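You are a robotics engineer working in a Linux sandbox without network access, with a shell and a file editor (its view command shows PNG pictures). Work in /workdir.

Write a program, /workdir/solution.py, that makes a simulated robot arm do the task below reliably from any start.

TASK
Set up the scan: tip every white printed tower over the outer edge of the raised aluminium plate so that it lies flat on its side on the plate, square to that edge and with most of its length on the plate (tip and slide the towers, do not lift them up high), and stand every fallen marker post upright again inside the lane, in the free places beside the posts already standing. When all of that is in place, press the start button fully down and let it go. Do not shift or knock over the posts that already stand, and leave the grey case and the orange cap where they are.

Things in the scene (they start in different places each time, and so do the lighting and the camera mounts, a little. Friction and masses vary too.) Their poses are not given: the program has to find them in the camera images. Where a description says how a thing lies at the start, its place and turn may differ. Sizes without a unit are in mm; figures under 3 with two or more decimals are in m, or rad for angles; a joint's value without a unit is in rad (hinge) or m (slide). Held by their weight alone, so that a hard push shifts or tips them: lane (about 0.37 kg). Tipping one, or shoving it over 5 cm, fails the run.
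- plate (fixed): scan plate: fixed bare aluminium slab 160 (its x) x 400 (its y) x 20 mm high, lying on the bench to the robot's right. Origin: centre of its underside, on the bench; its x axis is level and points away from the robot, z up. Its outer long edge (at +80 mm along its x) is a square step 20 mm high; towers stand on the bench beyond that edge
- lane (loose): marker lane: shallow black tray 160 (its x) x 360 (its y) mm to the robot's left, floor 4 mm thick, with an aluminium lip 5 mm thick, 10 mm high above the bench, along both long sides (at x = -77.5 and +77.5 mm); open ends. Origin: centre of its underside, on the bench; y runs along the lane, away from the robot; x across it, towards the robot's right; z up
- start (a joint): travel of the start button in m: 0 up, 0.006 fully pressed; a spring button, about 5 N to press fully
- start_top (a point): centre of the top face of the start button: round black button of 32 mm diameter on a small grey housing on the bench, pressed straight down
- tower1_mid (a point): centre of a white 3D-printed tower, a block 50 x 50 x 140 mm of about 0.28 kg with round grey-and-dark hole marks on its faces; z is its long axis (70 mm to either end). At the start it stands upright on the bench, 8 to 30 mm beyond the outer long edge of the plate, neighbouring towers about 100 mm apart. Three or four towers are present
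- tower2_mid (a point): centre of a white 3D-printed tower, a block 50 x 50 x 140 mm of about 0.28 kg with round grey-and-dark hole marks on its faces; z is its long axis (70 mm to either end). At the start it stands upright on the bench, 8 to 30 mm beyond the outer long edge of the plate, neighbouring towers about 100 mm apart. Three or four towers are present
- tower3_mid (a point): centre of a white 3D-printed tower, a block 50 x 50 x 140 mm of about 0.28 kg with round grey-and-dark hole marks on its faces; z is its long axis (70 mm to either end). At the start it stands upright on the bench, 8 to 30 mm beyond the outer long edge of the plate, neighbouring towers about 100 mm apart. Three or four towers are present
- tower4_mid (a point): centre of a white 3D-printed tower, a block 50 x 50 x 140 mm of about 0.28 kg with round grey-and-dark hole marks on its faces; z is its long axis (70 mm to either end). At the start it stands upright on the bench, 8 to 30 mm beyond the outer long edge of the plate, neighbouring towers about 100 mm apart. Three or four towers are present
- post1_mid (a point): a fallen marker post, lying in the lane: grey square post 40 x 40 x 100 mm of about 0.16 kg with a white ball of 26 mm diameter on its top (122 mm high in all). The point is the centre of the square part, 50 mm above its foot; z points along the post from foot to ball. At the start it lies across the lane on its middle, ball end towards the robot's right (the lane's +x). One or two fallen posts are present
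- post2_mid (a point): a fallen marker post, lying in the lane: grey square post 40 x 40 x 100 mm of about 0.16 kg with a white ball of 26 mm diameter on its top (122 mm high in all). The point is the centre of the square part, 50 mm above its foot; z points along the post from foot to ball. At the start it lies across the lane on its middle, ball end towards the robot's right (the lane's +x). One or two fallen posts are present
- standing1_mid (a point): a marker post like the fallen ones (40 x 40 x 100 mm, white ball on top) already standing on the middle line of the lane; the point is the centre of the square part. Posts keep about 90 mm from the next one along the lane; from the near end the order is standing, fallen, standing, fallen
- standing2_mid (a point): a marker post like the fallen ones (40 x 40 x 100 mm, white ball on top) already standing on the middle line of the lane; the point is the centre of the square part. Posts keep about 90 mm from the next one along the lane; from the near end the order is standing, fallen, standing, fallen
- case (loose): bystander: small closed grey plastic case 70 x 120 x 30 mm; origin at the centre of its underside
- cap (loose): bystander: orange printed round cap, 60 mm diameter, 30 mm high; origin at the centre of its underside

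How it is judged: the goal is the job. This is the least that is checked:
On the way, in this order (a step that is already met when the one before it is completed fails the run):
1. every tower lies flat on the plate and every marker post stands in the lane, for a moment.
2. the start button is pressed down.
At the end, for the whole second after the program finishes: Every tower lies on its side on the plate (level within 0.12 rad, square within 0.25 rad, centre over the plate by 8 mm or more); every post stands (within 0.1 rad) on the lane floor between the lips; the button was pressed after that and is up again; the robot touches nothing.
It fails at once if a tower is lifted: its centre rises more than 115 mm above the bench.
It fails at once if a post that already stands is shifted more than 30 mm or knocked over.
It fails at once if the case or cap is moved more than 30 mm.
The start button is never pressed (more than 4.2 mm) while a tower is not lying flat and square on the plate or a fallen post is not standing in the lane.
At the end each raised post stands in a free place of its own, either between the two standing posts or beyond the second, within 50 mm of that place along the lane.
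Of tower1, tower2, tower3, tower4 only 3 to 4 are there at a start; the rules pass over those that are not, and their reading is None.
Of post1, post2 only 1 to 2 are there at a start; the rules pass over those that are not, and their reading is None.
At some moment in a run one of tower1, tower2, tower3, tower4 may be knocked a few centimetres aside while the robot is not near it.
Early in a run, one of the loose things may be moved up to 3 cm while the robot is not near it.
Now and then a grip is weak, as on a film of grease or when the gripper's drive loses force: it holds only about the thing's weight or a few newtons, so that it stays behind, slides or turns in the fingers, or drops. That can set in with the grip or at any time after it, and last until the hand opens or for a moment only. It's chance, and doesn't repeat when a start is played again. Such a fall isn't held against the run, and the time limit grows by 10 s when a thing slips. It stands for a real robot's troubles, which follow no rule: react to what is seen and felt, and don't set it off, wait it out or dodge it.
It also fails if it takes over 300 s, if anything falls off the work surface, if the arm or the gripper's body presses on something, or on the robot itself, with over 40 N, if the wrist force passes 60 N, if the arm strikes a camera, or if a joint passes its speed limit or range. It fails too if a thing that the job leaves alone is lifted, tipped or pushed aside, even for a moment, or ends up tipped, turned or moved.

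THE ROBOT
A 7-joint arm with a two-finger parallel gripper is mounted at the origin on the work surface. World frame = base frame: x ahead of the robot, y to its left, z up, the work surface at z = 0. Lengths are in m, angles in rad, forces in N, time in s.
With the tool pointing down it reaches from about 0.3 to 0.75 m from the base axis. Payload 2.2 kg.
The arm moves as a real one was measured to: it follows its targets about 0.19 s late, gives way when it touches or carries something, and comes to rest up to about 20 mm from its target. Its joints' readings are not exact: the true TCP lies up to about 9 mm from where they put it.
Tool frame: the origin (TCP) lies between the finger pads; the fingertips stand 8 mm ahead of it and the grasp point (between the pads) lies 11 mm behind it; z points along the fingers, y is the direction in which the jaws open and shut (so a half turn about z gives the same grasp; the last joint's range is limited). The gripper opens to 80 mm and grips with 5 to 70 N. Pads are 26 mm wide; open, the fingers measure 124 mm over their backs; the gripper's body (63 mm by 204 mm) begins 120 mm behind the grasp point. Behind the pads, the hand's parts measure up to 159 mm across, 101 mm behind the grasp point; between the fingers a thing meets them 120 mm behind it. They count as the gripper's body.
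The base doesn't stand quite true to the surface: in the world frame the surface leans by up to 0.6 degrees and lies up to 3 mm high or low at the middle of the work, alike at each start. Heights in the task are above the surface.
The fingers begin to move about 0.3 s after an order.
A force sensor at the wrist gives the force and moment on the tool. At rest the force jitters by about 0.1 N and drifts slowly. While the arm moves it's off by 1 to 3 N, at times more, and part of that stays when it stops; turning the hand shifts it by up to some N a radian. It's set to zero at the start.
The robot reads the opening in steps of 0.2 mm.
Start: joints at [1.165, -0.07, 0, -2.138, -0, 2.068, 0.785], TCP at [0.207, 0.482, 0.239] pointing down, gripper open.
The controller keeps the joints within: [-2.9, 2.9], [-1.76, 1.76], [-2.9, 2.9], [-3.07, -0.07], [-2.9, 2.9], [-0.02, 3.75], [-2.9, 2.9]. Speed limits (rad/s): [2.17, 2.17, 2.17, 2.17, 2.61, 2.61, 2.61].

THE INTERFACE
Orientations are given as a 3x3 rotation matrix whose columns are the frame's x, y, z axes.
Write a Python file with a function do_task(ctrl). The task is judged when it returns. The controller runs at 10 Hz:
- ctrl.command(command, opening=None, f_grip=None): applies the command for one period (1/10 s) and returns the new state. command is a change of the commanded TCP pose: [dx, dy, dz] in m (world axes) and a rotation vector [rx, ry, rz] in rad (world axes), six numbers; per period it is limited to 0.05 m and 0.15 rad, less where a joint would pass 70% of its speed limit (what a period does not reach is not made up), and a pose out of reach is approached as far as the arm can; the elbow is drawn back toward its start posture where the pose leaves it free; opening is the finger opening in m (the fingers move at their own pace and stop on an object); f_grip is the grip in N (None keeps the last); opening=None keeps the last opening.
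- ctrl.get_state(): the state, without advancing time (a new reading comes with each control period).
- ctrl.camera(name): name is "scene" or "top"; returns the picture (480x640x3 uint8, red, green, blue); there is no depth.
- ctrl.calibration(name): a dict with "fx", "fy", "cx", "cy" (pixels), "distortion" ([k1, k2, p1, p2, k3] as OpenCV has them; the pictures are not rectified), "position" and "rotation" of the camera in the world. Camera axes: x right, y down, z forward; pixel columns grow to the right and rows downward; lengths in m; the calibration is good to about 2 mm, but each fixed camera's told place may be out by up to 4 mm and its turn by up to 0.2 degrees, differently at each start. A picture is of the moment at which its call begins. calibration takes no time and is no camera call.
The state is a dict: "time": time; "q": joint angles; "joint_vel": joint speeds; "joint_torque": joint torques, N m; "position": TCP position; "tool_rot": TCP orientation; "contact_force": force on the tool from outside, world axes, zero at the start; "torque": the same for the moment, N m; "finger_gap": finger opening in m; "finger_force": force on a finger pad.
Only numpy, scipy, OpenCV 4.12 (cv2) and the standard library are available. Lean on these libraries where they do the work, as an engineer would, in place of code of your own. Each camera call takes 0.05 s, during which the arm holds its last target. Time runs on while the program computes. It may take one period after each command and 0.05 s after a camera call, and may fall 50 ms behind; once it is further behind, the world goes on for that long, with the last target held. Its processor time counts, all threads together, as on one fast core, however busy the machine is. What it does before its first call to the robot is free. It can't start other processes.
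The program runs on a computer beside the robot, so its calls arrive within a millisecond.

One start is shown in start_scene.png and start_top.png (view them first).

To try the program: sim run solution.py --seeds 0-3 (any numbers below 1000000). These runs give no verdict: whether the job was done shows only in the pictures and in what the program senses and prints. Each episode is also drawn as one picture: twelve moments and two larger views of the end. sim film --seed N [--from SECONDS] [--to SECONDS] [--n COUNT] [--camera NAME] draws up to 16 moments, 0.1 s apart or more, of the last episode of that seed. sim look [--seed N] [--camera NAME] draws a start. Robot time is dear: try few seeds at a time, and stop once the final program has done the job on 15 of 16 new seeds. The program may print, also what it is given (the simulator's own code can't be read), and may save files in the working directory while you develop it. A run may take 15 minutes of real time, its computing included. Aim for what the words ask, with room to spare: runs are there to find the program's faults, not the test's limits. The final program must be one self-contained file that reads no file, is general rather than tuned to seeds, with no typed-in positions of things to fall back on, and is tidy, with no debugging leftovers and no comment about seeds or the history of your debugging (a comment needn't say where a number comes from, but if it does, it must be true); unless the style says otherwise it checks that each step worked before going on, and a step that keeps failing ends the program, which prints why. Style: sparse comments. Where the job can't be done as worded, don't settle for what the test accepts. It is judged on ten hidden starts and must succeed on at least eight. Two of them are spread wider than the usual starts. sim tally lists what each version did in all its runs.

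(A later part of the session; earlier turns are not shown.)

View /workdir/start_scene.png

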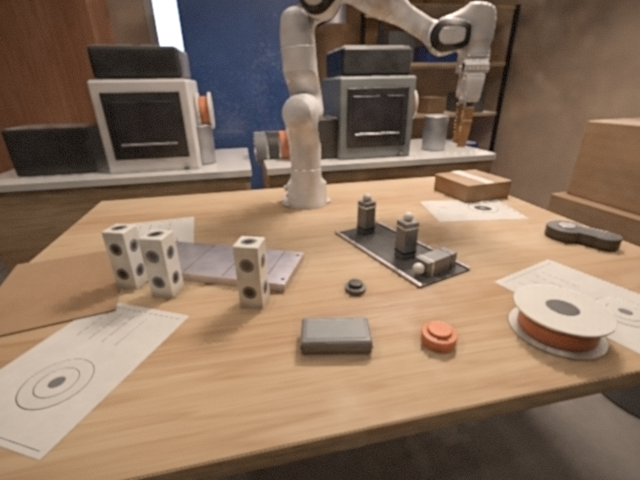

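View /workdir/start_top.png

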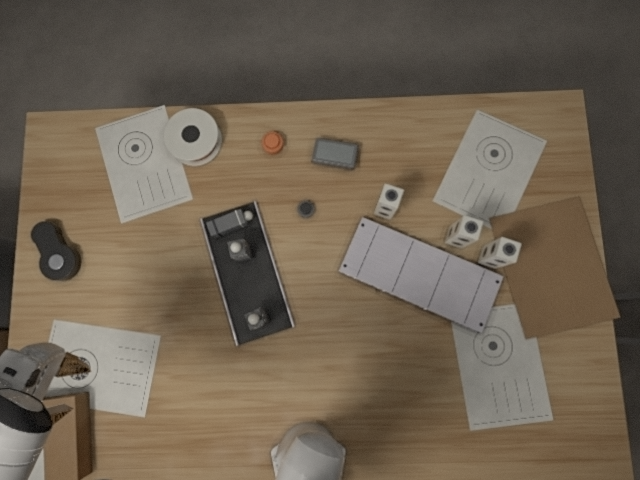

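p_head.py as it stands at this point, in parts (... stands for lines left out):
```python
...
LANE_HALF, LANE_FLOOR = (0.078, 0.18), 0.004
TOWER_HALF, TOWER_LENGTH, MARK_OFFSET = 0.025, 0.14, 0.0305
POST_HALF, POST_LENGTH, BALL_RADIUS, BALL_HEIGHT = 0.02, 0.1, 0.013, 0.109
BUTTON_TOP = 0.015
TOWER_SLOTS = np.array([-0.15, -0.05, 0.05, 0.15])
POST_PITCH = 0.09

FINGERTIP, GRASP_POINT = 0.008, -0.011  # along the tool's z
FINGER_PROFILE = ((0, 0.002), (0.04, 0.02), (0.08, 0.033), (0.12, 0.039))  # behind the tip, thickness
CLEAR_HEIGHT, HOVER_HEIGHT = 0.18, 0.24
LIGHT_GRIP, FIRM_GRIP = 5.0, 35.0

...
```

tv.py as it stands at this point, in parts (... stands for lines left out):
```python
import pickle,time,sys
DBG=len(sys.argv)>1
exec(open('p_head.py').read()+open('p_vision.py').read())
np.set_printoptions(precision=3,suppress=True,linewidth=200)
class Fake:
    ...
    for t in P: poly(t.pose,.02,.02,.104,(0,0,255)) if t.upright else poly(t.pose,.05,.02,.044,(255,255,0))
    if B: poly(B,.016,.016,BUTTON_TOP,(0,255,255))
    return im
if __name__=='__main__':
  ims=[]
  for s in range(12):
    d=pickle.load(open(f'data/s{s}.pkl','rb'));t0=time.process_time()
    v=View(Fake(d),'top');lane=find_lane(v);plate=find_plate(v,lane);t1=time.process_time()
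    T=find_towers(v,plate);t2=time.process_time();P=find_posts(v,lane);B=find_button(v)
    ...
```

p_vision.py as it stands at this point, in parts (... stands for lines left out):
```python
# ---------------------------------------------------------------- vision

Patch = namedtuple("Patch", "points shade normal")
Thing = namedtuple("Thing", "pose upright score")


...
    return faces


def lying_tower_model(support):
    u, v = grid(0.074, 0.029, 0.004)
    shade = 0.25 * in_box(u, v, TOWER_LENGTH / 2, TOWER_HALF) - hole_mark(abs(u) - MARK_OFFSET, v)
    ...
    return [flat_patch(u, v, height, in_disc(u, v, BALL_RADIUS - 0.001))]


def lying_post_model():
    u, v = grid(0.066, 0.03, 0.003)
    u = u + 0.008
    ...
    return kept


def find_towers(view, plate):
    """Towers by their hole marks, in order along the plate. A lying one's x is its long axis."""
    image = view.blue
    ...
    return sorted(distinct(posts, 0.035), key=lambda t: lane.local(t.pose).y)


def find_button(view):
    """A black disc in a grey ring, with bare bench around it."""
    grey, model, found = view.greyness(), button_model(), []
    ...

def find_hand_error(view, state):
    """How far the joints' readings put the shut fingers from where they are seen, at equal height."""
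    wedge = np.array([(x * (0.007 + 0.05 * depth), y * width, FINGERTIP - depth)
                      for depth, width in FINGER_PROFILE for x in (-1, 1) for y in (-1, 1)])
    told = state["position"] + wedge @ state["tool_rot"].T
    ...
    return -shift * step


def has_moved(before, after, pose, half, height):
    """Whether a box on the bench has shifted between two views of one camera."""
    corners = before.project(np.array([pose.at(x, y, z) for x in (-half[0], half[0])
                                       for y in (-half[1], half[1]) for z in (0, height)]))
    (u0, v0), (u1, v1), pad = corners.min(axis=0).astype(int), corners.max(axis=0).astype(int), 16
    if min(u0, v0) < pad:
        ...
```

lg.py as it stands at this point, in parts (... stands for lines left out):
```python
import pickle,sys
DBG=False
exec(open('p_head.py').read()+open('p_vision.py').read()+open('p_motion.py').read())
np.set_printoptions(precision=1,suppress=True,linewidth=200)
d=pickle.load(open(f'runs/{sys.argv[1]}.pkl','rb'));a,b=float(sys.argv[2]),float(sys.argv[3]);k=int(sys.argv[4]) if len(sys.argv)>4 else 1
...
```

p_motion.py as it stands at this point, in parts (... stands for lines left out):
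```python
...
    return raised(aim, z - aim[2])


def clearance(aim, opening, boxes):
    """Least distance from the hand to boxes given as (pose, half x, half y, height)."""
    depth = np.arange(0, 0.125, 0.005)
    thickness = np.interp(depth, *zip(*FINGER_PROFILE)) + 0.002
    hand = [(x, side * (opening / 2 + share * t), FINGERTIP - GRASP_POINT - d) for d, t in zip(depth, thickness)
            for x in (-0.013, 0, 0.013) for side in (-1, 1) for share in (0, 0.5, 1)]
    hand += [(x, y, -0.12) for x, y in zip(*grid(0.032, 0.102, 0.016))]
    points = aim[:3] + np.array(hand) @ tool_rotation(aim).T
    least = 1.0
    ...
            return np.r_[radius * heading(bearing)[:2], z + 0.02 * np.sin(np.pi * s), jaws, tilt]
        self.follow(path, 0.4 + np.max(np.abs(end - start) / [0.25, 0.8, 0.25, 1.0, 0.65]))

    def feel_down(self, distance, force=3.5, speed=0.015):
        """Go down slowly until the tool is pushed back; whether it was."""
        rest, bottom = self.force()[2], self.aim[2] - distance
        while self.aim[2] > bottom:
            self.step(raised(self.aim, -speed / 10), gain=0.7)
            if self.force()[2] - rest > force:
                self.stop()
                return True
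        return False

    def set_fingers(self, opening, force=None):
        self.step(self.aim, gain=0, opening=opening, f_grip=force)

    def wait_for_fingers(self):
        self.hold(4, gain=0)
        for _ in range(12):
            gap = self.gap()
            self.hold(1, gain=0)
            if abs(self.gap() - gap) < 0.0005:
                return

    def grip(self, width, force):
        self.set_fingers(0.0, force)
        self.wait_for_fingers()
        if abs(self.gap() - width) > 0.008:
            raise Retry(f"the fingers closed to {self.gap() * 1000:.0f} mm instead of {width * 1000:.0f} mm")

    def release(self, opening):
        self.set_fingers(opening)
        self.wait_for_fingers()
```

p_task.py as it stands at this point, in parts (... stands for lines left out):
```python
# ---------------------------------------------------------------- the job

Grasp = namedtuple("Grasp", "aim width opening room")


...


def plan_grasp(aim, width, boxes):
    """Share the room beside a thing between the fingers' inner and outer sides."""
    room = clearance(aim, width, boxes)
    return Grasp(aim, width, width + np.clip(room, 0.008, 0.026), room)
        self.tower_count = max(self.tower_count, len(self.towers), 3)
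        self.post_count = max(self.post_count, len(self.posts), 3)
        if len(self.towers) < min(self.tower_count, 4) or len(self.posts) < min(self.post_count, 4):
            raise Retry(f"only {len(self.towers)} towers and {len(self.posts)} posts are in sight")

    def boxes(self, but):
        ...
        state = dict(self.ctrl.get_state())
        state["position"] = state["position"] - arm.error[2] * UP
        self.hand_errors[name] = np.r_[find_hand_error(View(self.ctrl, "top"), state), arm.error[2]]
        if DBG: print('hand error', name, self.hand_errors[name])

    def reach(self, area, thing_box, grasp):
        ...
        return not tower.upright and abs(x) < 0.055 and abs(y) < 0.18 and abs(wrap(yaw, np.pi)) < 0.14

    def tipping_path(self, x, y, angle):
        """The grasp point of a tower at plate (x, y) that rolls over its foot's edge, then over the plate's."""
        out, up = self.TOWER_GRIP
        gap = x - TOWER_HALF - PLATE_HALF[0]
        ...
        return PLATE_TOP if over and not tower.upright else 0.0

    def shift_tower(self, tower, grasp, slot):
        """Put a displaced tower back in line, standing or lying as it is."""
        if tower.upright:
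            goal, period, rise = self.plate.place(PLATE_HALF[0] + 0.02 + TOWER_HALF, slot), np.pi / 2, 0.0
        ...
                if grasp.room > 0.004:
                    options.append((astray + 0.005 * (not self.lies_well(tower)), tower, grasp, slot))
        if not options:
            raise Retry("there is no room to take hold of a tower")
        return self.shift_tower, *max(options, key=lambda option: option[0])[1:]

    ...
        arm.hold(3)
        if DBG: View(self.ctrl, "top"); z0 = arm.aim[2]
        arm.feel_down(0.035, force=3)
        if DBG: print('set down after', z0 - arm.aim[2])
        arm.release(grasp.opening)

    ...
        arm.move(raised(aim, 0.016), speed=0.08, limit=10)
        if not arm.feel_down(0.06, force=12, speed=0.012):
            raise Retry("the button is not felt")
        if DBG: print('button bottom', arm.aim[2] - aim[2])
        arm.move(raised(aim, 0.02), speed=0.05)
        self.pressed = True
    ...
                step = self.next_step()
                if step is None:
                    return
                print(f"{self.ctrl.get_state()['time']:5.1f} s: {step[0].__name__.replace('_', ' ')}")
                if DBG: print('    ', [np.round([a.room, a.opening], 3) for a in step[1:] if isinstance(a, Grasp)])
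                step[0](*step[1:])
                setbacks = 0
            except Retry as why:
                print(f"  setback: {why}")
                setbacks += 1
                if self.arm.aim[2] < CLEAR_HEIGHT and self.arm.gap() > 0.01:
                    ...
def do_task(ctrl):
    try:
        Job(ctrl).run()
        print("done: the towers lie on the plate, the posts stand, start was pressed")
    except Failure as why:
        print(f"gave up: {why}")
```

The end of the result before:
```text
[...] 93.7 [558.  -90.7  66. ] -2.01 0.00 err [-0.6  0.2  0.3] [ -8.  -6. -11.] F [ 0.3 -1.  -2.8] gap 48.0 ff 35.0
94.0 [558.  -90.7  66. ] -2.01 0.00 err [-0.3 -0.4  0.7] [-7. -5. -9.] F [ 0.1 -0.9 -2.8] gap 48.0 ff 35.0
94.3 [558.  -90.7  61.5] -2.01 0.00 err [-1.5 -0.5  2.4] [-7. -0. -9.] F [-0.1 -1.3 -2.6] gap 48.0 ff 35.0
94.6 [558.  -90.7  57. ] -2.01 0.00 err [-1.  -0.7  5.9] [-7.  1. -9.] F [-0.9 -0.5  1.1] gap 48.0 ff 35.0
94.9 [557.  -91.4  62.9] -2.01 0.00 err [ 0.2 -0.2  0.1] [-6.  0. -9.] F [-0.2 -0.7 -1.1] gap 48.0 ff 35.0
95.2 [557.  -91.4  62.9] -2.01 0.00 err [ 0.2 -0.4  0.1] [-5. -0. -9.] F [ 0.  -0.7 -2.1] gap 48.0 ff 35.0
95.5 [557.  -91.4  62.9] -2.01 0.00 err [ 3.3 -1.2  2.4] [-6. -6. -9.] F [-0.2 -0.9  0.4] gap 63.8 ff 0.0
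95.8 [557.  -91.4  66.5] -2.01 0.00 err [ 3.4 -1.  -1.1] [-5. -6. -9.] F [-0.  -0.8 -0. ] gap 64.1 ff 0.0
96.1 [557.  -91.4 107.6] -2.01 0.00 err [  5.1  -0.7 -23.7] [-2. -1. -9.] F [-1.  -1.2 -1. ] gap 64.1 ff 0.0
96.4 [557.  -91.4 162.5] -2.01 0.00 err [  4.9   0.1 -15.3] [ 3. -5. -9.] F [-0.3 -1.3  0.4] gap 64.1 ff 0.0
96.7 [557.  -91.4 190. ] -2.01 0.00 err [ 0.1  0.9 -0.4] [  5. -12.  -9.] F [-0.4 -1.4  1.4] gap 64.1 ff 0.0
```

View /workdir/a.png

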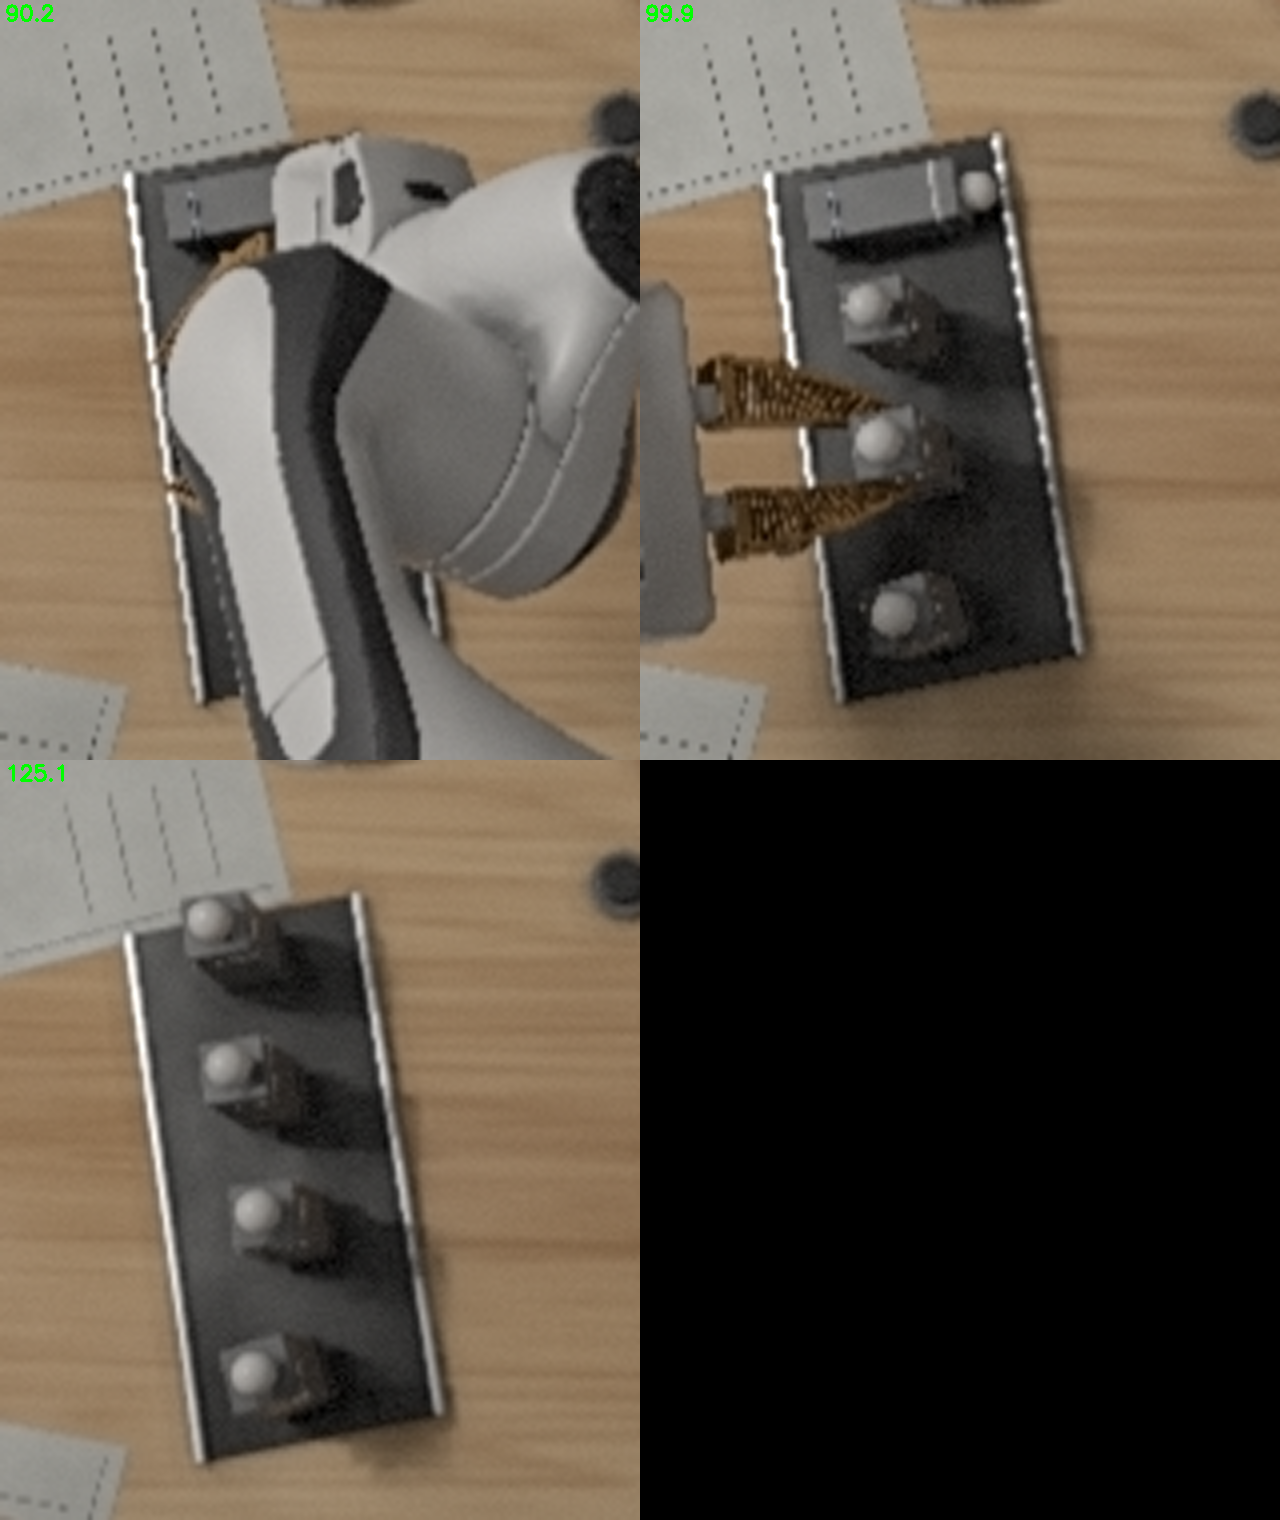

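```bash
cd /workdir; python3 - <<'E'
s=open('p_head.py').read()
s=s.replace("BUTTON_TOP = 0.015","BUTTON_TOP = 0.021").replace("TOWER_SLOTS = np.array([-0.15, -0.05, 0.05, 0.15])\nPOST_PITCH = 0.09","TOWER_PITCH, POST_PITCH = 0.1, 0.09")
s=s.replace("CLEAR_HEIGHT, HOVER","OUTLINE_LEAD = 0.009  # how far the fingers' outline in a picture runs ahead of where they grip\nCLEAR_HEIGHT, HOVER")
open('p_head.py','w').write(s)

s=open('p_vision.py').read()
s=s.replace('Thing = namedtuple("Thing", "pose upright score")','Thing = namedtuple("Thing", "pose upright score roll", defaults=[0.0])')
a=s.index("def lying_tower_model");b=s.index("def lying_post_model")
s=s[:a]+'''def lying_tower_model(height, roll):
    u, v = grid(0.074, 0.029, 0.004)
    shade = 0.25 * in_box(u, v, TOWER_LENGTH / 2, TOWER_HALF) - hole_mark(abs(u) - MARK_OFFSET, v)
    points = flat_patch(u, v, TOWER_HALF, shade).points
    rolls = [turn([roll + side * np.pi / 2, 0, 0]) for side in (-1, 0, 1)]
    return [Patch(points @ r.T + height * UP, shade, r @ UP) for r in rolls]


def standing_post_model():
    u, v = grid(0.018, 0.018, 0.002)
    keep = np.hypot(u, v) < 0.0185
    u, v = u[keep], v[keep]
    return [flat_patch(u, v, LANE_FLOOR + BALL_HEIGHT, in_disc(u, v, BALL_RADIUS - 0.001))]


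'''+s[b:]
a=s.index("def find_towers");b=s.index("def find_button")
s=s[:a]+'''def over_plate(plate, pose, margin=0.0):
    return np.all(np.abs(plate.local(pose)[:2]) < np.add(PLATE_HALF, margin))


def fit_lying_tower(view, plate, marks):
    """The tower with these two marks on top: flat on the plate or the bench, or leaning on the plate's edge."""
    def fit(height, roll):
        normal = turn([roll, 0, 0]) @ UP
        a, b = (view.along_ray(m, height + TOWER_HALF * normal[2]) for m in marks)
        guess = Pose(*(a + b)[:2] / 2, np.arctan2(*(b - a)[1::-1])).place(0, -TOWER_HALF * normal[1])
        pose, score = view.fit(view.blue, lying_tower_model(height, roll), guess, swing=0.04)
        if DBG and score > .6 and DBG > 1: print('   lying', roll, np.array(plate.local(pose)), round(score, 2))
        return Thing(pose, False, score, roll)

    tower = fit(PLATE_TOP + TOWER_HALF, 0.0)
    if over_plate(plate, tower.pose, -0.002):
        return tower
    rolls = (0.0, -0.45, 0.45, -0.7, 0.7)
    return max((fit(TOWER_HALF * (np.cos(r) + abs(np.sin(r))), r) for r in rolls), key=lambda t: t.score)


def find_towers(view, plate):
    """Towers by their hole marks, in order along the plate. A lying one's x is its long axis."""
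    towers, used = [], []
    marks = view.spots(view.blue, TOWER_LENGTH, 0.024, lambda u, v: -hole_mark(u, v), 0.55)
    marks = [m for m in marks if over_plate(plate, Pose(*view.along_ray(m, 0.07)), 0.2)]
    for pair in itertools.combinations(marks, 2):
        a, b = (view.along_ray(m, 0.06) for m in pair)
        if abs(np.linalg.norm(b - a) - 2 * MARK_OFFSET) < 0.009:
            tower = fit_lying_tower(view, plate, pair)
            if tower.score > 0.66:
                towers.append(tower)
                used += pair
    model = standing_tower_model()
    for mark in marks:
        if not any(mark is m for m in used):
            pose, score = view.fit(view.blue, model, [(*mark[:2], yaw) for yaw in np.arange(0, np.pi / 2, 0.1)])
            if DBG and score > .4 and DBG > 1: print('   standing', np.array(plate.local(pose)), round(score, 2))
            if score > 0.62:
                towers.append(Thing(pose, True, score))
    return sorted(distinct(towers, 0.04), key=lambda t: plate.local(t.pose).y)


def find_posts(view, lane):
    """Posts by their white balls, in order along the lane. A lying one's x points to its ball."""
    image, grey = view.blue, view.greyness()
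    floor = np.median(view.sample(image, np.array([[lane.at(x, y) for x, y in zip(*grid(0.06, 0.16, 0.02))]])))
    lying, standing, posts = lying_post_model(), standing_post_model(), []
    for spot in view.spots(image, LANE_FLOOR + BALL_HEIGHT, 0.016, lambda u, v: in_disc(u, v, 0.012), 0.25):
        ball = Pose(*view.along_ray(spot, LANE_FLOOR + POST_HALF))
        brightness, greyness = (view.sample(i, spot[None, None])[0, 0] for i in (image, grey))
        if np.any(np.abs(lane.local(ball)[:2]) > (0.19, 0.27)) or brightness < 1.5 * floor or greyness < 0.6:
            continue
        guesses = [ball.place(0, 0, yaw).place(POST_LENGTH / 2 - BALL_HEIGHT, 0) for yaw in np.arange(0, 6.3, 0.1)]
        pose, score = view.fit(image, lying, guesses, swing=0.05)
        x, y, yaw = lane.local(pose)
        likely = abs(x) < 0.025 and abs(y) < 0.17 and abs(yaw) < 0.35
        if DBG and DBG > 1: print('   ball', np.array(lane.local(pose)), round(score, 2), round(view.fit(image, standing, (*spot[:2], lane.yaw), swing=0)[1], 2))
        if score > (0.64 if likely else 0.72):
            posts.append(Thing(pose, False, score))
            continue
        pose, score = view.fit(image, standing, (*spot[:2], lane.yaw), swing=0)
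        if score > 0.72:
            posts.append(Thing(pose, True, score))
    return sorted(distinct(posts, 0.035), key=lambda t: lane.local(t.pose).y)


'''+s[b:]
s=s.replace("y * width, FINGERTIP - depth)","y * width, FINGERTIP + OUTLINE_LEAD - depth)")
open('p_vision.py','w').write(s)

s=open('p_motion.py').read()
s=s.replace("hand += [(x, y, -0.12) for x, y in zip(*grid(0.032, 0.102, 0.016))]","hand += [(x, y, z) for x, y in zip(*grid(0.032, 0.102, 0.016)) for z in (-0.12, -0.15, -0.18)]")
s=s.replace("def clearance(",'''def stretch(aim):
    """Distance from the shoulder to the wrist, as a share of the straight arm's."""
    axis = tool_rotation(aim)[:, 2]
    arm = aim[:3] - 0.293 * axis - 0.333 * UP
    return np.hypot(arm @ axis, np.linalg.norm(np.cross(arm, axis)) - 0.088) / 0.719


def clearance(''')
a=s.index("    def feel_down(")
s=s[:a]+'''    def feel_down(self, distance, force=3.5, speed=0.015):
        """Go down slowly until pushed back by `force`; the (height, push) felt on the way."""
        rest, bottom, felt = self.force()[2], self.aim[2] - distance, []
        while self.aim[2] > bottom:
            self.step(raised(self.aim, -speed / 10), gain=0.7)
            felt.append((self.position()[2], self.force()[2] - rest))
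            if felt[-1][1] > force:
                self.stop()
                return felt
        raise Retry("nothing was felt below the hand")

    def set_fingers(self, opening, force=None):
        self.step(self.aim, opening=opening, f_grip=force)

    def wait_for_fingers(self):
        self.hold(4)
        for _ in range(12):
            gap = self.gap()
            self.hold(1)
            if abs(self.gap() - gap) < 0.0005:
                return

    def grip(self, width, force):
        self.set_fingers(0.0, force)
        self.wait_for_fingers()
        if abs(self.gap() - width) > 0.008:
            raise Retry(f"the fingers closed to {self.gap() * 1000:.0f} mm instead of {width * 1000:.0f} mm")

    def let_go(self, opening):
        self.set_fingers(opening)
        self.wait_for_fingers()
        self.move(raised(self.aim, 0.045), speed=0.04)


'''
open('p_motion.py','w').write(s)
E
cat > p_task.py <<'E'
# ---------------------------------------------------------------- the job

Grasp = namedtuple("Grasp", "aim width opening room")


def tower_box(tower):
    if tower.upright:
        return tower.pose, TOWER_HALF, TOWER_HALF, TOWER_LENGTH
    return tower.pose, TOWER_LENGTH / 2, TOWER_HALF, PLATE_TOP + 2 * TOWER_HALF


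def post_box(post):
    if post.upright:
        return post.pose, POST_HALF + 0.003, POST_HALF + 0.003, LANE_FLOOR + BALL_HEIGHT + 0.003
    return post.pose.place(0.011, 0), 0.061, POST_HALF, LANE_FLOOR + 2 * POST_HALF


def plan_grasp(aim, width, boxes):
    """Share the room beside a thing between the fingers' inner and outer sides."""
    room = clearance(aim, width, boxes)
    return Grasp(aim, width, width + np.clip(room, 0.008, 0.026), room)


def roomiest(grasps):
    """The first grasp with ample room and reach, or else the one nearest to that."""
    return max(grasps, key=lambda g: min(g.room, 0.018) - max(stretch(g.aim) - 0.97, 0))


class Job:
    TOWER_GRIP = (0.007, 0.124)  # outward of the axis, above the foot
    TOWER_REST = 0.01  # plate x of a laid tower's centre
    HUDDLE = 0.9  # laid towers are drawn together, away from the plate's ends
    LEAST_ROOM = 0.004

    def __init__(self, ctrl):
        self.ctrl, self.arm = ctrl, Arm(ctrl)
        self.plate = self.grasp = None
        self.hand_errors = {}
        self.fixed_posts = []
        self.tower_count = self.post_count = 3
        self.pressed = False

    def look(self):
        if np.linalg.norm(self.arm.aim - self.arm.home) > 0.001:
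            self.arm.travel(self.arm.home)
            self.arm.hold(2)
        self.top, self.side = View(self.ctrl, "top"), View(self.ctrl, "scene", 1)
        self.lane = find_lane(self.top)
        if self.plate is None:
            self.plate = find_plate(self.top, self.lane)
        self.towers = find_towers(self.top, self.plate)
        self.posts = find_posts(self.top, self.lane)
        if DBG: dbg_look(self)
        if not (self.tower_count <= len(self.towers) <= 4 and self.post_count <= len(self.posts) <= 4):
            raise Retry(f"{len(self.towers)} towers and {len(self.posts)} posts are in sight")
        self.tower_count, self.post_count = len(self.towers), len(self.posts)
        self.sort_posts()

    def boxes(self, but):
        return [tower_box(t) for t in self.towers if t is not but] + [post_box(p) for p in self.posts if p is not but]

    def measure_hand(self, area):
        """Feel the plate's height, and show the shut fingers to the top camera against a grey ground."""
        arm = self.arm
        arm.set_fingers(0.0, FIRM_GRIP)
        if not self.hand_errors:
            spot = self.plate.at(-0.05, 0, PLATE_TOP + FINGERTIP - GRASP_POINT)
            touch = aim_at(spot, self.plate.yaw + np.pi / 2)
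            arm.travel(at_height(touch, HOVER_HEIGHT))
            arm.move(raised(touch, 0.016), speed=0.12, limit=10)
            arm.feel_down(0.04)
            arm.error[2] += arm.position()[2] - spot[2]
            arm.aim = np.r_[arm.position(), arm.aim[3:]]
        if area == "plate":
            ground, jaws, tilt = self.plate.at(0, 0, PLATE_TOP), self.plate.yaw, 0.8
        else:
            ground, jaws, tilt = self.lane.at(0, 0.03), self.lane.yaw + np.pi / 2, 1.15
        aim = aim_at(self.top.along_ray(ground, 0.2), jaws, tilt)
        aim[:3] += 0.02 * tool_rotation(aim)[:, 2]
        arm.travel(aim)
        arm.hold(6)
        state = dict(self.ctrl.get_state())
        state["position"] = state["position"] - arm.error[2] * UP
        self.hand_errors[area] = np.r_[find_hand_error(View(self.ctrl, "top"), state), arm.error[2]]
        if DBG: print('hand error', area, self.hand_errors[area])

    def hover(self, aim, boxes):
        """Go above the aim and make sure that the boxes are still where they were seen."""
        self.arm.travel(at_height(aim, HOVER_HEIGHT))
        self.arm.hold(3)
        now = View(self.ctrl, "scene", 1)
        if any(has_moved(self.side, now, *box) for box in boxes):
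            raise Retry("something was moved while the arm was on its way")

    def take(self, area, box, grasp, force):
        """Go down around a thing in one stroke, so that no joint has to reverse, and grip it."""
        arm = self.arm
        arm.error = self.hand_errors[area].copy()
        arm.set_fingers(grasp.opening)
        self.hover(grasp.aim, [box])
        self.grasp = grasp
        arm.follow(lambda s: at_height(grasp.aim, HOVER_HEIGHT + s * (grasp.aim[2] - HOVER_HEIGHT)), 3.6, limit=6)
        arm.arrive()
        arm.grip(grasp.width if grasp.width < 0.055 else 2 * TOWER_HALF, force)

    def let_go(self):
        grasp, self.grasp = self.grasp, None
        if grasp:
            self.arm.let_go(min(grasp.opening, grasp.width + 0.02))

    def carry(self, start, goal, period, lift, drop):
        """Move what is held from one pose on the bench to another, just clear of the ground."""
        arm, holding = self.arm, self.arm.gap() - 0.01
        arm.move(raised(arm.aim, lift), speed=0.03, holding=holding)
        spin = wrap(goal.yaw - start.yaw, period)
        point = goal.at() + turn(spin * UP) @ (arm.aim[:3] - start.at())
        arm.move(np.r_[point, arm.aim[3] + spin, arm.aim[4]], speed=0.04, limit=12, holding=holding)
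        arm.hold(3)
        arm.feel_down(drop + 0.025)
        self.let_go()

    # towers

    def lies_well(self, tower):
        x, y, yaw = self.plate.local(tower.pose)
        return not tower.upright and abs(x) < 0.055 and abs(y) < 0.18 and abs(wrap(yaw, np.pi)) < 0.14

    def tipping_path(self, x, y, angle):
        """The grasp point of a tower at plate (x, y) that rolls over its foot's edge, then over the plate's."""
        out, up = self.TOWER_GRIP
        gap = x - TOWER_HALF - PLATE_HALF[0]
        pivot = np.array([PLATE_HALF[0] + gap, 0.0])
        if angle > np.arctan2(gap, PLATE_TOP):
            pivot, up = np.array([PLATE_HALF[0], PLATE_TOP]), up - np.hypot(gap, PLATE_TOP)
        c, s = np.cos(angle), np.sin(angle)
        along, height = pivot + up * np.array([-s, c]) + (TOWER_HALF + out) * np.array([c, s])
        return aim_at(self.plate.at(along, y, height), self.plate.yaw + np.pi / 2)

    def resting_aim(self, slot):
        out, up = self.TOWER_GRIP
        point = self.plate.at(self.TOWER_REST + TOWER_LENGTH / 2 - up, self.HUDDLE * slot, PLATE_TOP + TOWER_HALF + out)
        return aim_at(point, self.plate.yaw + np.pi / 2)

    def tipping_grasp(self, tower, slot):
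        """The grasp for tipping, or None if the tower has no free way to its slot."""
        x, y, yaw = self.plate.local(tower.pose)
        yaw = wrap(yaw, np.pi / 2)
        if not (-0.005 < x - TOWER_HALF - PLATE_HALF[0] < 0.042 and abs(y) < 0.172 and abs(yaw) < 0.4):
            return None
        pose, boxes = self.plate.place(x, y, yaw), self.boxes(tower)
        out, up = self.TOWER_GRIP
        grasp = plan_grasp(aim_at(pose.at(out, 0, up), pose.yaw + np.pi / 2), 2 * TOWER_HALF, boxes)
        way = [self.tipping_path(x, y, angle) for angle in (0, np.pi / 2)] + [self.resting_aim(slot)]
        room = min(grasp.room, *(clearance(aim, grasp.width, boxes) for aim in way))
        laid = [self.plate.local(t.pose).y for t in self.towers if not t.upright]
        free = all(abs(other - own) > 0.07 for other in laid for own in (y, self.HUDDLE * slot))
        return grasp if free and room > 0.01 and abs(y - slot) < 0.045 else None

    def tip_tower(self, tower, grasp, slot):
        """Pinch the top so lightly that it is a hinge, draw it over the edge, then slide it home."""
        arm, holding = self.arm, grasp.width - 0.01
        x, y, _ = self.plate.local(tower.pose)
        self.take("plate", tower_box(tower), grasp, LIGHT_GRIP)
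        arm.move(self.tipping_path(x, y, 0), speed=0.03, holding=holding)
        arm.follow(lambda s: self.tipping_path(x, y, s * np.pi / 2), 3.5, holding=holding)
        arm.set_fingers(0.0, FIRM_GRIP / 2)
        arm.hold(3)
        arm.move(self.resting_aim(slot), speed=0.03, holding=holding)
        arm.hold(2)
        self.let_go()

    def shifting_grasp(self, tower):
        width = 2 * TOWER_HALF * (np.cos(tower.roll) + abs(np.sin(tower.roll)))
        if tower.upright:
            aims = [aim_at(tower.pose.at(z=self.TOWER_GRIP[1]), tower.pose.yaw + quarter) for quarter in (0, np.pi / 2)]
        else:
            height = 0.044 + PLATE_TOP * over_plate(self.plate, tower.pose)
            aims = [aim_at(tower.pose.at(along, 0, height), tower.pose.yaw + np.pi / 2)
                    for along in (0, -0.025, 0.025, -0.05, 0.05)]
        return roomiest(plan_grasp(aim, width, self.boxes(tower)) for aim in aims)

    def shift_tower(self, tower, grasp, slot):
        """Put a displaced tower back in line, standing or lying as it is."""
        self.take("plate", tower_box(tower), grasp, FIRM_GRIP)
        if tower.upright:
            self.carry(tower.pose, self.plate.place(PLATE_HALF[0] + 0.02 + TOWER_HALF, slot), np.pi / 2, 0.005, 0.005)
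        else:
            lift = 0.005 if over_plate(self.plate, tower.pose) else PLATE_TOP + 0.01
            self.carry(tower.pose, self.plate.place(0, self.HUDDLE * slot), np.pi, lift, 0.01)

    def next_tower_step(self):
        slots = TOWER_PITCH * np.array([-1.5, -0.5, 0.5, 1.5])
        ys = np.array([self.plate.local(t.pose).y / (1 if t.upright else self.HUDDLE) for t in self.towers])
        slots = slots[linear_sum_assignment((ys[:, None] - slots) ** 2)[1]]
        for tower, slot in zip(self.towers[::-1], slots[::-1]):
            grasp = tower.upright and self.tipping_grasp(tower, slot)
            if grasp:
                return self.tip_tower, tower, grasp, slot
        options = []
        for tower, slot, astray in zip(self.towers, slots, abs(ys - slots)):
            if astray > 0.012 or not self.lies_well(tower):
                grasp = self.shifting_grasp(tower)
                if grasp.room > self.LEAST_ROOM:
                    options.append((astray + 0.005 * (not self.lies_well(tower)), tower, grasp, slot))
        if not options:
            raise Retry("there is no room to take hold of a tower")
        return self.shift_tower, *max(options, key=lambda option: option[0])[1:]

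    # posts

    def sort_posts(self):
        """Tell the two posts that stood at the start from the others, and give each of those a free place."""
        standing = [p for p in self.posts if p.upright]
        if len(standing) < 2 or (not self.fixed_posts and len(standing) > 2):
            raise Retry(f"{len(standing)} posts seem to stand")
        ys = np.array([self.lane.local(p.pose).y for p in standing])
        self.fixed_posts = self.fixed_posts or list(ys)
        near, far = (np.argmin(abs(ys - y)) for y in self.fixed_posts)
        places = np.array([(ys[near] + ys[far]) / 2, min(ys[far] + POST_PITCH, LANE_HALF[1] - 0.035)])
        others = [p for p in self.posts if p is not standing[near] and p is not standing[far]]
        misses = np.array([[self.lane.local(p.pose).y] for p in others]) - places
        self.post_places = list(zip(others, places[linear_sum_assignment(misses ** 2)[1]]))

    def stands_well(self, post, place):
        x, y, _ = self.lane.local(post.pose)
        return post.upright and abs(x) < 0.035 and abs(y - place) < 0.025 and abs(y) < LANE_HALF[1] - POST_HALF

    def raising_path(self, post, start, place, s):
        """The aim when a post, gripped at `start`, is turned upright about its middle, its foot just off the floor."""
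        angle, sense = s * np.pi / 2, -np.sign(start[4])
        lying = post.pose.at(z=LANE_FLOOR + POST_HALF)
        lift = 0.012 if abs(self.lane.local(post.pose).x) < 0.025 else 0.02
        height = POST_LENGTH / 2 * np.sin(angle) + POST_HALF * (np.cos(angle) - 1) + lift
        centre = lying + s * (self.lane.at(0, place) - post.pose.at()) + height * UP
        spin = s * s * wrap(self.lane.yaw - post.pose.yaw, np.pi)
        lever = turn(spin * UP) @ turn(sense * angle * heading(start[3])) @ (start[:3] - lying)
        return np.r_[centre + lever, start[3] + spin, start[4] + sense * angle]

    def raising_grasp(self, post, place):
        """Near the ball end, so that gravity turns a slipping post upright, with the hand leaning that way."""
        boxes, best = self.boxes(post), (-np.inf, None)
        for along, tilt in itertools.product((0.028, 0.036, 0.01, -0.015), np.radians([45, 55, 35, 65, 25])):
            aim = aim_at(post.pose.at(along, 0, LANE_FLOOR + POST_HALF + 0.004), post.pose.yaw + np.pi / 2, tilt)
            grasp = plan_grasp(aim, 2 * POST_HALF, boxes)
            way = [self.raising_path(post, aim, place, s) for s in (0.25, 0.5, 0.75, 1)]
            room = min(grasp.room, *(clearance(a, grasp.width, boxes) for a in way))
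            merit = min(room, 0.018) - max(max(map(stretch, [aim, *way])) - 0.97, 0)
            if merit > best[0]:
                best = merit, grasp._replace(room=room)
            if merit >= 0.018:
                break
        return best[1]

    def raise_post(self, post, grasp, place):
        arm, holding = self.arm, grasp.width - 0.01
        if DBG: print('    place', place * 1000, 'aim', grasp.aim, stretch(grasp.aim), stretch(self.raising_path(post, grasp.aim, place, 1)))
        self.take("lane", post_box(post), grasp, FIRM_GRIP)
        arm.move(self.raising_path(post, grasp.aim, place, 0), speed=0.03, holding=holding)
        arm.follow(lambda s: self.raising_path(post, grasp.aim, place, s), 4.0, limit=15, holding=holding)
        arm.hold(3)
        if DBG: View(self.ctrl, "top", 1); z0 = arm.aim[2]
        arm.feel_down(0.05, force=3)
        if DBG: print('set down after', z0 - arm.aim[2])
        self.let_go()

    def shift_post(self, post, grasp, place):
        self.take("lane", post_box(post), grasp, FIRM_GRIP)
        self.carry(post.pose, self.lane.place(0, place), np.pi / 2, 0.016, 0.016)

    def next_post_step(self):
        for post, place in self.post_places:
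            if self.stands_well(post, place):
                continue
            if post.upright:
                aims = [aim_at(post.pose.at(z=0.085), self.lane.yaw + quarter) for quarter in (np.pi / 2, 0)]
                step, grasp = self.shift_post, roomiest(plan_grasp(a, 2 * POST_HALF, self.boxes(post)) for a in aims)
            else:
                step, grasp = self.raise_post, self.raising_grasp(post, place)
            if grasp.room > self.LEAST_ROOM:
                return step, post, grasp, place
        raise Retry("there is no room to take hold of a post")

    # button

    def press_button(self):
        arm, button = self.arm, find_button(self.top)
        arm.error = np.mean(list(self.hand_errors.values()), axis=0)
        aim = aim_at(button.at(z=BUTTON_TOP + FINGERTIP - GRASP_POINT), np.arctan2(button.y, button.x) - np.pi / 2)
        arm.set_fingers(0.0, FIRM_GRIP)
        self.hover(aim, map(tower_box, self.towers))
        arm.move(raised(aim, 0.012), speed=0.08, limit=10)
        pushed = [height for height, push in arm.feel_down(0.05, force=12, speed=0.012) if push > 2]
        if DBG: print('button bottom', arm.aim[2] - aim[2], 'travel', pushed[0] - pushed[-1], np.array(button))
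        arm.move(raised(aim, 0.02), speed=0.05)
        if pushed[0] - pushed[-1] < 0.0025:
            raise Retry("the button did not give way")
        self.pressed = True

    def things_left(self):
        return (sum(not self.lies_well(tower) for tower in self.towers),
                sum(not self.stands_well(*pair) for pair in self.post_places))

    def next_step(self):
        towers, posts = self.things_left()
        if not towers and not posts:
            return None if self.pressed else (self.press_button,)
        self.pressed = False
        area, step = ("plate", self.next_tower_step) if towers else ("lane", self.next_post_step)
        return step() if area in self.hand_errors else (self.measure_hand, area)

    def run(self):
        left, tries, trouble = np.inf, 0, None
        while self.ctrl.get_state()["time"] < 280:
            tries += 1
            try:
                self.let_go()
                self.look()
                if sum(self.things_left()) < left:
                    tries, trouble = 0, None
                left, step = sum(self.things_left()), self.next_step()
                if step is None:
                    return
                if tries < 6:
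                    print(f"{self.ctrl.get_state()['time']:5.1f} s: {step[0].__name__.replace('_', ' ')}")
                    if DBG: print('    ', [np.round([a.room, a.opening], 3) for a in step[1:] if isinstance(a, Grasp)])
                    step[0](*step[1:])
            except Retry as why:
                print(f"  setback: {why}")
                trouble = why
            if tries >= 6:
                raise Failure(f"six tries brought no progress: {trouble or 'the steps left nothing in its place'}")
        raise Failure("the time is up")


def do_task(ctrl):
    try:
        Job(ctrl).run()
        print("done: the towers lie on the plate, the posts stand, start was pressed")
    except Failure as why:
        print(f"gave up: {why}")
E
sed -i 's/def has_moved(before, after, pose, half, height)/def has_moved(before, after, pose, half_x, half_y, height)/; s/for x in (-half\[0\], half\[0\])/for x in (-half_x, half_x)/; s/for y in (-half\[1\], half\[1\])/for y in (-half_y, half_y)/' p_vision.py
cat > tall.py <<'E'
import sys,glob,io,contextlib,re
files=sys.argv[1:] or sorted(glob.glob('runs/*.pkl'))
exec(open('tv.py').read().split("if __name__")[0]);DBG=2
def views():
    for s in range(12):
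        yield f's{s}',View(Fake(pickle.load(open(f'data/s{s}.pkl','rb'))),'top'),True
    for f in files:
        d=pickle.load(open(f,'rb'))
        for i,m in enumerate(d['marks']):
            P=[p[2] for p in d['pics'] if p[0]=='top' and p[1]['time']<m[0]][-2:]
            yield f'{f} {m[0]:.0f}',View(Fake({**d,'top':P}),'top'),i==0
rows=[]
for name,v,first in views():
    o=io.StringIO()
    with contextlib.redirect_stdout(o):
        lane=find_lane(v)
        if first: plate=find_plate(v,lane)
        t0=time.process_time();T=find_towers(v,plate);P=find_posts(v,lane);t0=time.process_time()-t0
    L=o.getvalue().splitlines()
    st=[float(l.split()[-1]) for l in L if 'standing' in l];bl=np.array([[float(x) for x in l.split()[-2:]] for l in L if 'ball' in l])
    print(name,'%.1fs'%t0,'T',' '.join('%s%.2f'%('UL'[not t.upright],t.score) for t in T),'rej',max([s for s in st if s<=.62],default=0),'| P',' '.join('%s%.2f'%('UL'[not t.upright],t.score) for t in P),'rej',bl[bl[:,0]<=.72,0].max(),bl[(bl[:,0]<=.72)&(bl[:,1]<=.72),1].max(initial=0),'standing-as-lying',bl[(bl[:,0]<=.72)&(bl[:,1]>.72),0].max())
E
python3 tall.py
```

```text
s0 0.6s T U0.79 U0.79 U0.78 U0.80 rej 0.42 | P U0.97 U0.93 L0.91 rej 0.67 0.56 standing-as-lying 0.6
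s1 0.5s T U0.82 U0.82 U0.80 rej 0.4 | P U0.95 L0.94 U0.95 L0.91 rej 0.67 0.57 standing-as-lying 0.59
s2 0.8s T U0.75 U0.81 U0.83 U0.88 rej 0.41 | P U0.91 L0.85 U0.91 L0.80 rej 0.67 0.57 standing-as-lying 0.58
s3 0.6s T U0.75 U0.81 U0.85 U0.90 rej 0 | P U0.91 L0.91 U0.89 L0.79 rej 0.68 0.56 standing-as-lying 0.54
s4 0.4s T U0.80 U0.76 U0.77 rej 0.42 | P U0.96 U0.95 L0.93 rej 0.6 0.6 standing-as-lying 0.57
s5 0.6s T U0.80 U0.80 U0.83 U0.84 rej 0 | P U0.96 L0.92 U0.94 L0.91 rej 0.67 0.61 standing-as-lying 0.52
s6 0.6s T U0.74 U0.75 U0.82 U0.83 rej 0 | P U0.94 L0.92 U0.97 L0.86 rej 0.65 0.7 standing-as-lying 0.56
s7 0.4s T U0.72 U0.84 U0.90 rej 0.46 | P U0.95 U0.92 L0.79 rej 0.57 0.51 standing-as-lying 0.54
s8 0.4s T U0.80 U0.78 U0.82 U0.78 rej 0 | P U0.94 L0.94 U0.95 L0.85 rej 0.69 0.54 standing-as-lying 0.48
s9 0.9s T U0.80 U0.79 U0.79 U0.81 rej 0 | P U0.93 L0.92 U0.91 L0.88 rej 0.69 0.57 standing-as-lying 0.52
s10 0.8s T U0.84 U0.81 U0.81 U0.78 rej 0 | P U0.95 L0.95 U0.95 L0.91 rej 0.64 0.54 standing-as-lying 0.51
s11 0.5s T U0.79 U0.80 U0.83 rej 0.46 | P U0.97 L0.94 U0.97 rej 0.61 0.7 standing-as-lying 0.61
runs/306891.pkl 1 0.5s T U0.82 U0.82 U0.80 rej 0.4 | P U0.95 L0.94 U0.95 L0.91 rej 0.67 0.57 standing-as-lying 0.59
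runs/306891.pkl 14 0.5s T U0.82 U0.82 U0.80 rej 0.4 | P U0.95 L0.94 U0.95 L0.91 rej 0.67 0.57 standing-as-lying 0.58
runs/306891.pkl 29 0.5s T U0.81 U0.81 L0.80 rej 0 | P U0.96 L0.94 U0.95 L0.91 rej 0.66 0.6 standing-as-lying 0.58
runs/306891.pkl 45 0.5s T U0.82 L0.90 L0.78 rej 0.41 | P U0.97 L0.93 U0.95 L0.92 rej 0.65 0.6 standing-as-lying 0.58
runs/306891.pkl 62 0.5s T L0.81 L0.90 L0.78 rej 0.4 | P U0.97 L0.94 U0.95 L0.92 rej 0.65 0.6 standing-as-lying 0.58
runs/306891.pkl 67 0.5s T L0.79 L0.90 L0.80 rej 0.4 | P U0.96 L0.94 U0.96 L0.92 rej 0.66 0.59 standing-as-lying 0.58
runs/306891.pkl 82 0.5s T L0.82 L0.90 L0.79 rej 0.4 | P U0.96 L0.93 U0.95 L0.92 rej 0.63 0.6 standing-as-lying 0.58
runs/306891.pkl 94 0.5s T L0.82 L0.90 L0.79 rej 0.41 | P U0.95 L0.92 U0.95 L0.92 rej 0.66 0.6 standing-as-lying 0.57
runs/306891.pkl 107 0.5s T L0.81 L0.90 L0.79 rej 0.4 | P U0.95 L0.94 U0.96 L0.92 rej 0.66 0.6 standing-as-lying 0.57
runs/316571.pkl 1 0.8s T U0.75 U0.81 U0.83 U0.88 rej 0.41 | P U0.91 L0.85 U0.91 L0.80 rej 0.67 0.57 standing-as-lying 0.58
runs/316571.pkl 13 0.7s T U0.74 U0.82 U0.83 U0.88 rej 0.41 | P U0.90 L0.84 U0.91 L0.79 rej 0.67 0.58 standing-as-lying 0.58
runs/316571.pkl 30 0.7s T U0.74 U0.82 U0.84 L0.85 rej 0.42 | P U0.90 L0.84 U0.91 L0.80 rej 0.67 0.58 standing-as-lying 0.57
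runs/316571.pkl 47 0.7s T U0.74 U0.82 L0.85 L0.86 rej 0.42 | P U0.90 L0.84 U0.90 L0.80 rej 0.67 0.58 standing-as-lying 0.57
runs/316571.pkl 65 0.8s T U0.78 L0.82 L0.85 L0.83 rej 0 | P U0.90 L0.84 U0.91 L0.80 rej 0.67 0.58 standing-as-lying 0.57
runs/316571.pkl 83 0.8s T L0.78 L0.82 L0.86 L0.83 rej 0 | P U0.90 L0.84 U0.91 L0.80 rej 0.67 0.58 standing-as-lying 0.57
runs/316571.pkl 88 0.8s T L0.78 L0.82 L0.85 L0.83 rej 0 | P U0.90 L0.84 U0.91 L0.80 rej 0.67 0.58 standing-as-lying 0.58
runs/316571.pkl 106 0.7s T L0.78 L0.82 L0.85 L0.83 rej 0 | P U0.90 U0.92 U0.91 L0.80 rej 0.66 0.55 standing-as-lying 0.54
runs/316571.pkl 124 0.7s T L0.78 L0.82 L0.86 L0.83 rej 0 | P U0.90 U0.92 U0.91 U0.73 rej 0.54 0.56 standing-as-lying 0.54
runs/316571.pkl 124 0.6s T L0.78 L0.81 L0.85 L0.83 rej 0 | P U0.90 U0.92 U0.91 U0.73 rej 0.54 0.56 standing-as-lying 0.54
runs/316571.pkl 125 0.7s T L0.79 L0.81 L0.86 L0.83 rej 0 | P U0.91 U0.93 U0.91 U0.72 rej 0.55 0.72 standing-as-lying 0.55
runs/316571.pkl 125 0.7s T L0.79 L0.81 L0.86 L0.83 rej 0 | P U0.91 U0.92 U0.91 U0.72 rej 0.55 0.72 standing-as-lying 0.55
runs/329835.pkl 1 0.6s T U0.75 U0.81 U0.85 U0.90 rej 0.41 | P U0.91 L0.91 U0.89 L0.79 rej 0.68 0.56 standing-as-lying 0.54
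runs/329835.pkl 13 0.7s T U0.74 U0.81 U0.85 U0.90 rej 0 | P U0.91 L0.91 U0.90 L0.79 rej 0.68 0.58 standing-as-lying 0.53
runs/329835.pkl 30 0.6s T U0.74 U0.81 U0.90 L0.81 rej 0 | P U0.91 L0.91 U0.90 L0.79 rej 0.68 0.57 standing-as-lying 0.53
runs/329835.pkl 47 0.7s T U0.75 U0.80 L0.84 L0.73 rej 0 | P U0.91 L0.91 U0.89 L0.79 rej 0.68 0.57 standing-as-lying 0.53
runs/329835.pkl 64 0.7s T U0.74 L0.80 L0.84 L0.73 rej 0 | P U0.90 L0.91 U0.89 L0.79 rej 0.68 0.57 standing-as-lying 0.53
runs/329835.pkl 82 0.7s T L0.78 L0.80 L0.84 L0.73 rej 0 | P U0.91 L0.91 U0.89 L0.79 rej 0.68 0.57 standing-as-lying 0.53
runs/329835.pkl 99 0.6s T L0.78 L0.80 L0.81 L0.82 rej 0 | P U0.91 L0.91 U0.90 L0.79 rej 0.68 0.57 standing-as-lying 0.53
runs/329835.pkl 104 0.6s T L0.78 L0.80 L0.81 L0.82 rej 0 | P U0.90 L0.91 U0.90 L0.79 rej 0.68 0.57 standing-as-lying 0.53
runs/329835.pkl 122 0.6s T L0.78 L0.80 L0.81 L0.82 rej 0 | P U0.90 U0.91 U0.89 L0.79 rej 0.65 0.57 standing-as-lying 0.5
runs/329835.pkl 139 0.5s T L0.77 L0.80 L0.81 L0.82 rej 0 | P U0.90 U0.91 U0.92 U0.89 rej 0.55 0.56 standing-as-lying 0.5
runs/329835.pkl 151 0.5s T L0.78 L0.80 L0.81 L0.82 rej 0 | P U0.91 U0.91 U0.92 U0.89 rej 0.53 0.56 standing-as-lying 0.5
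```

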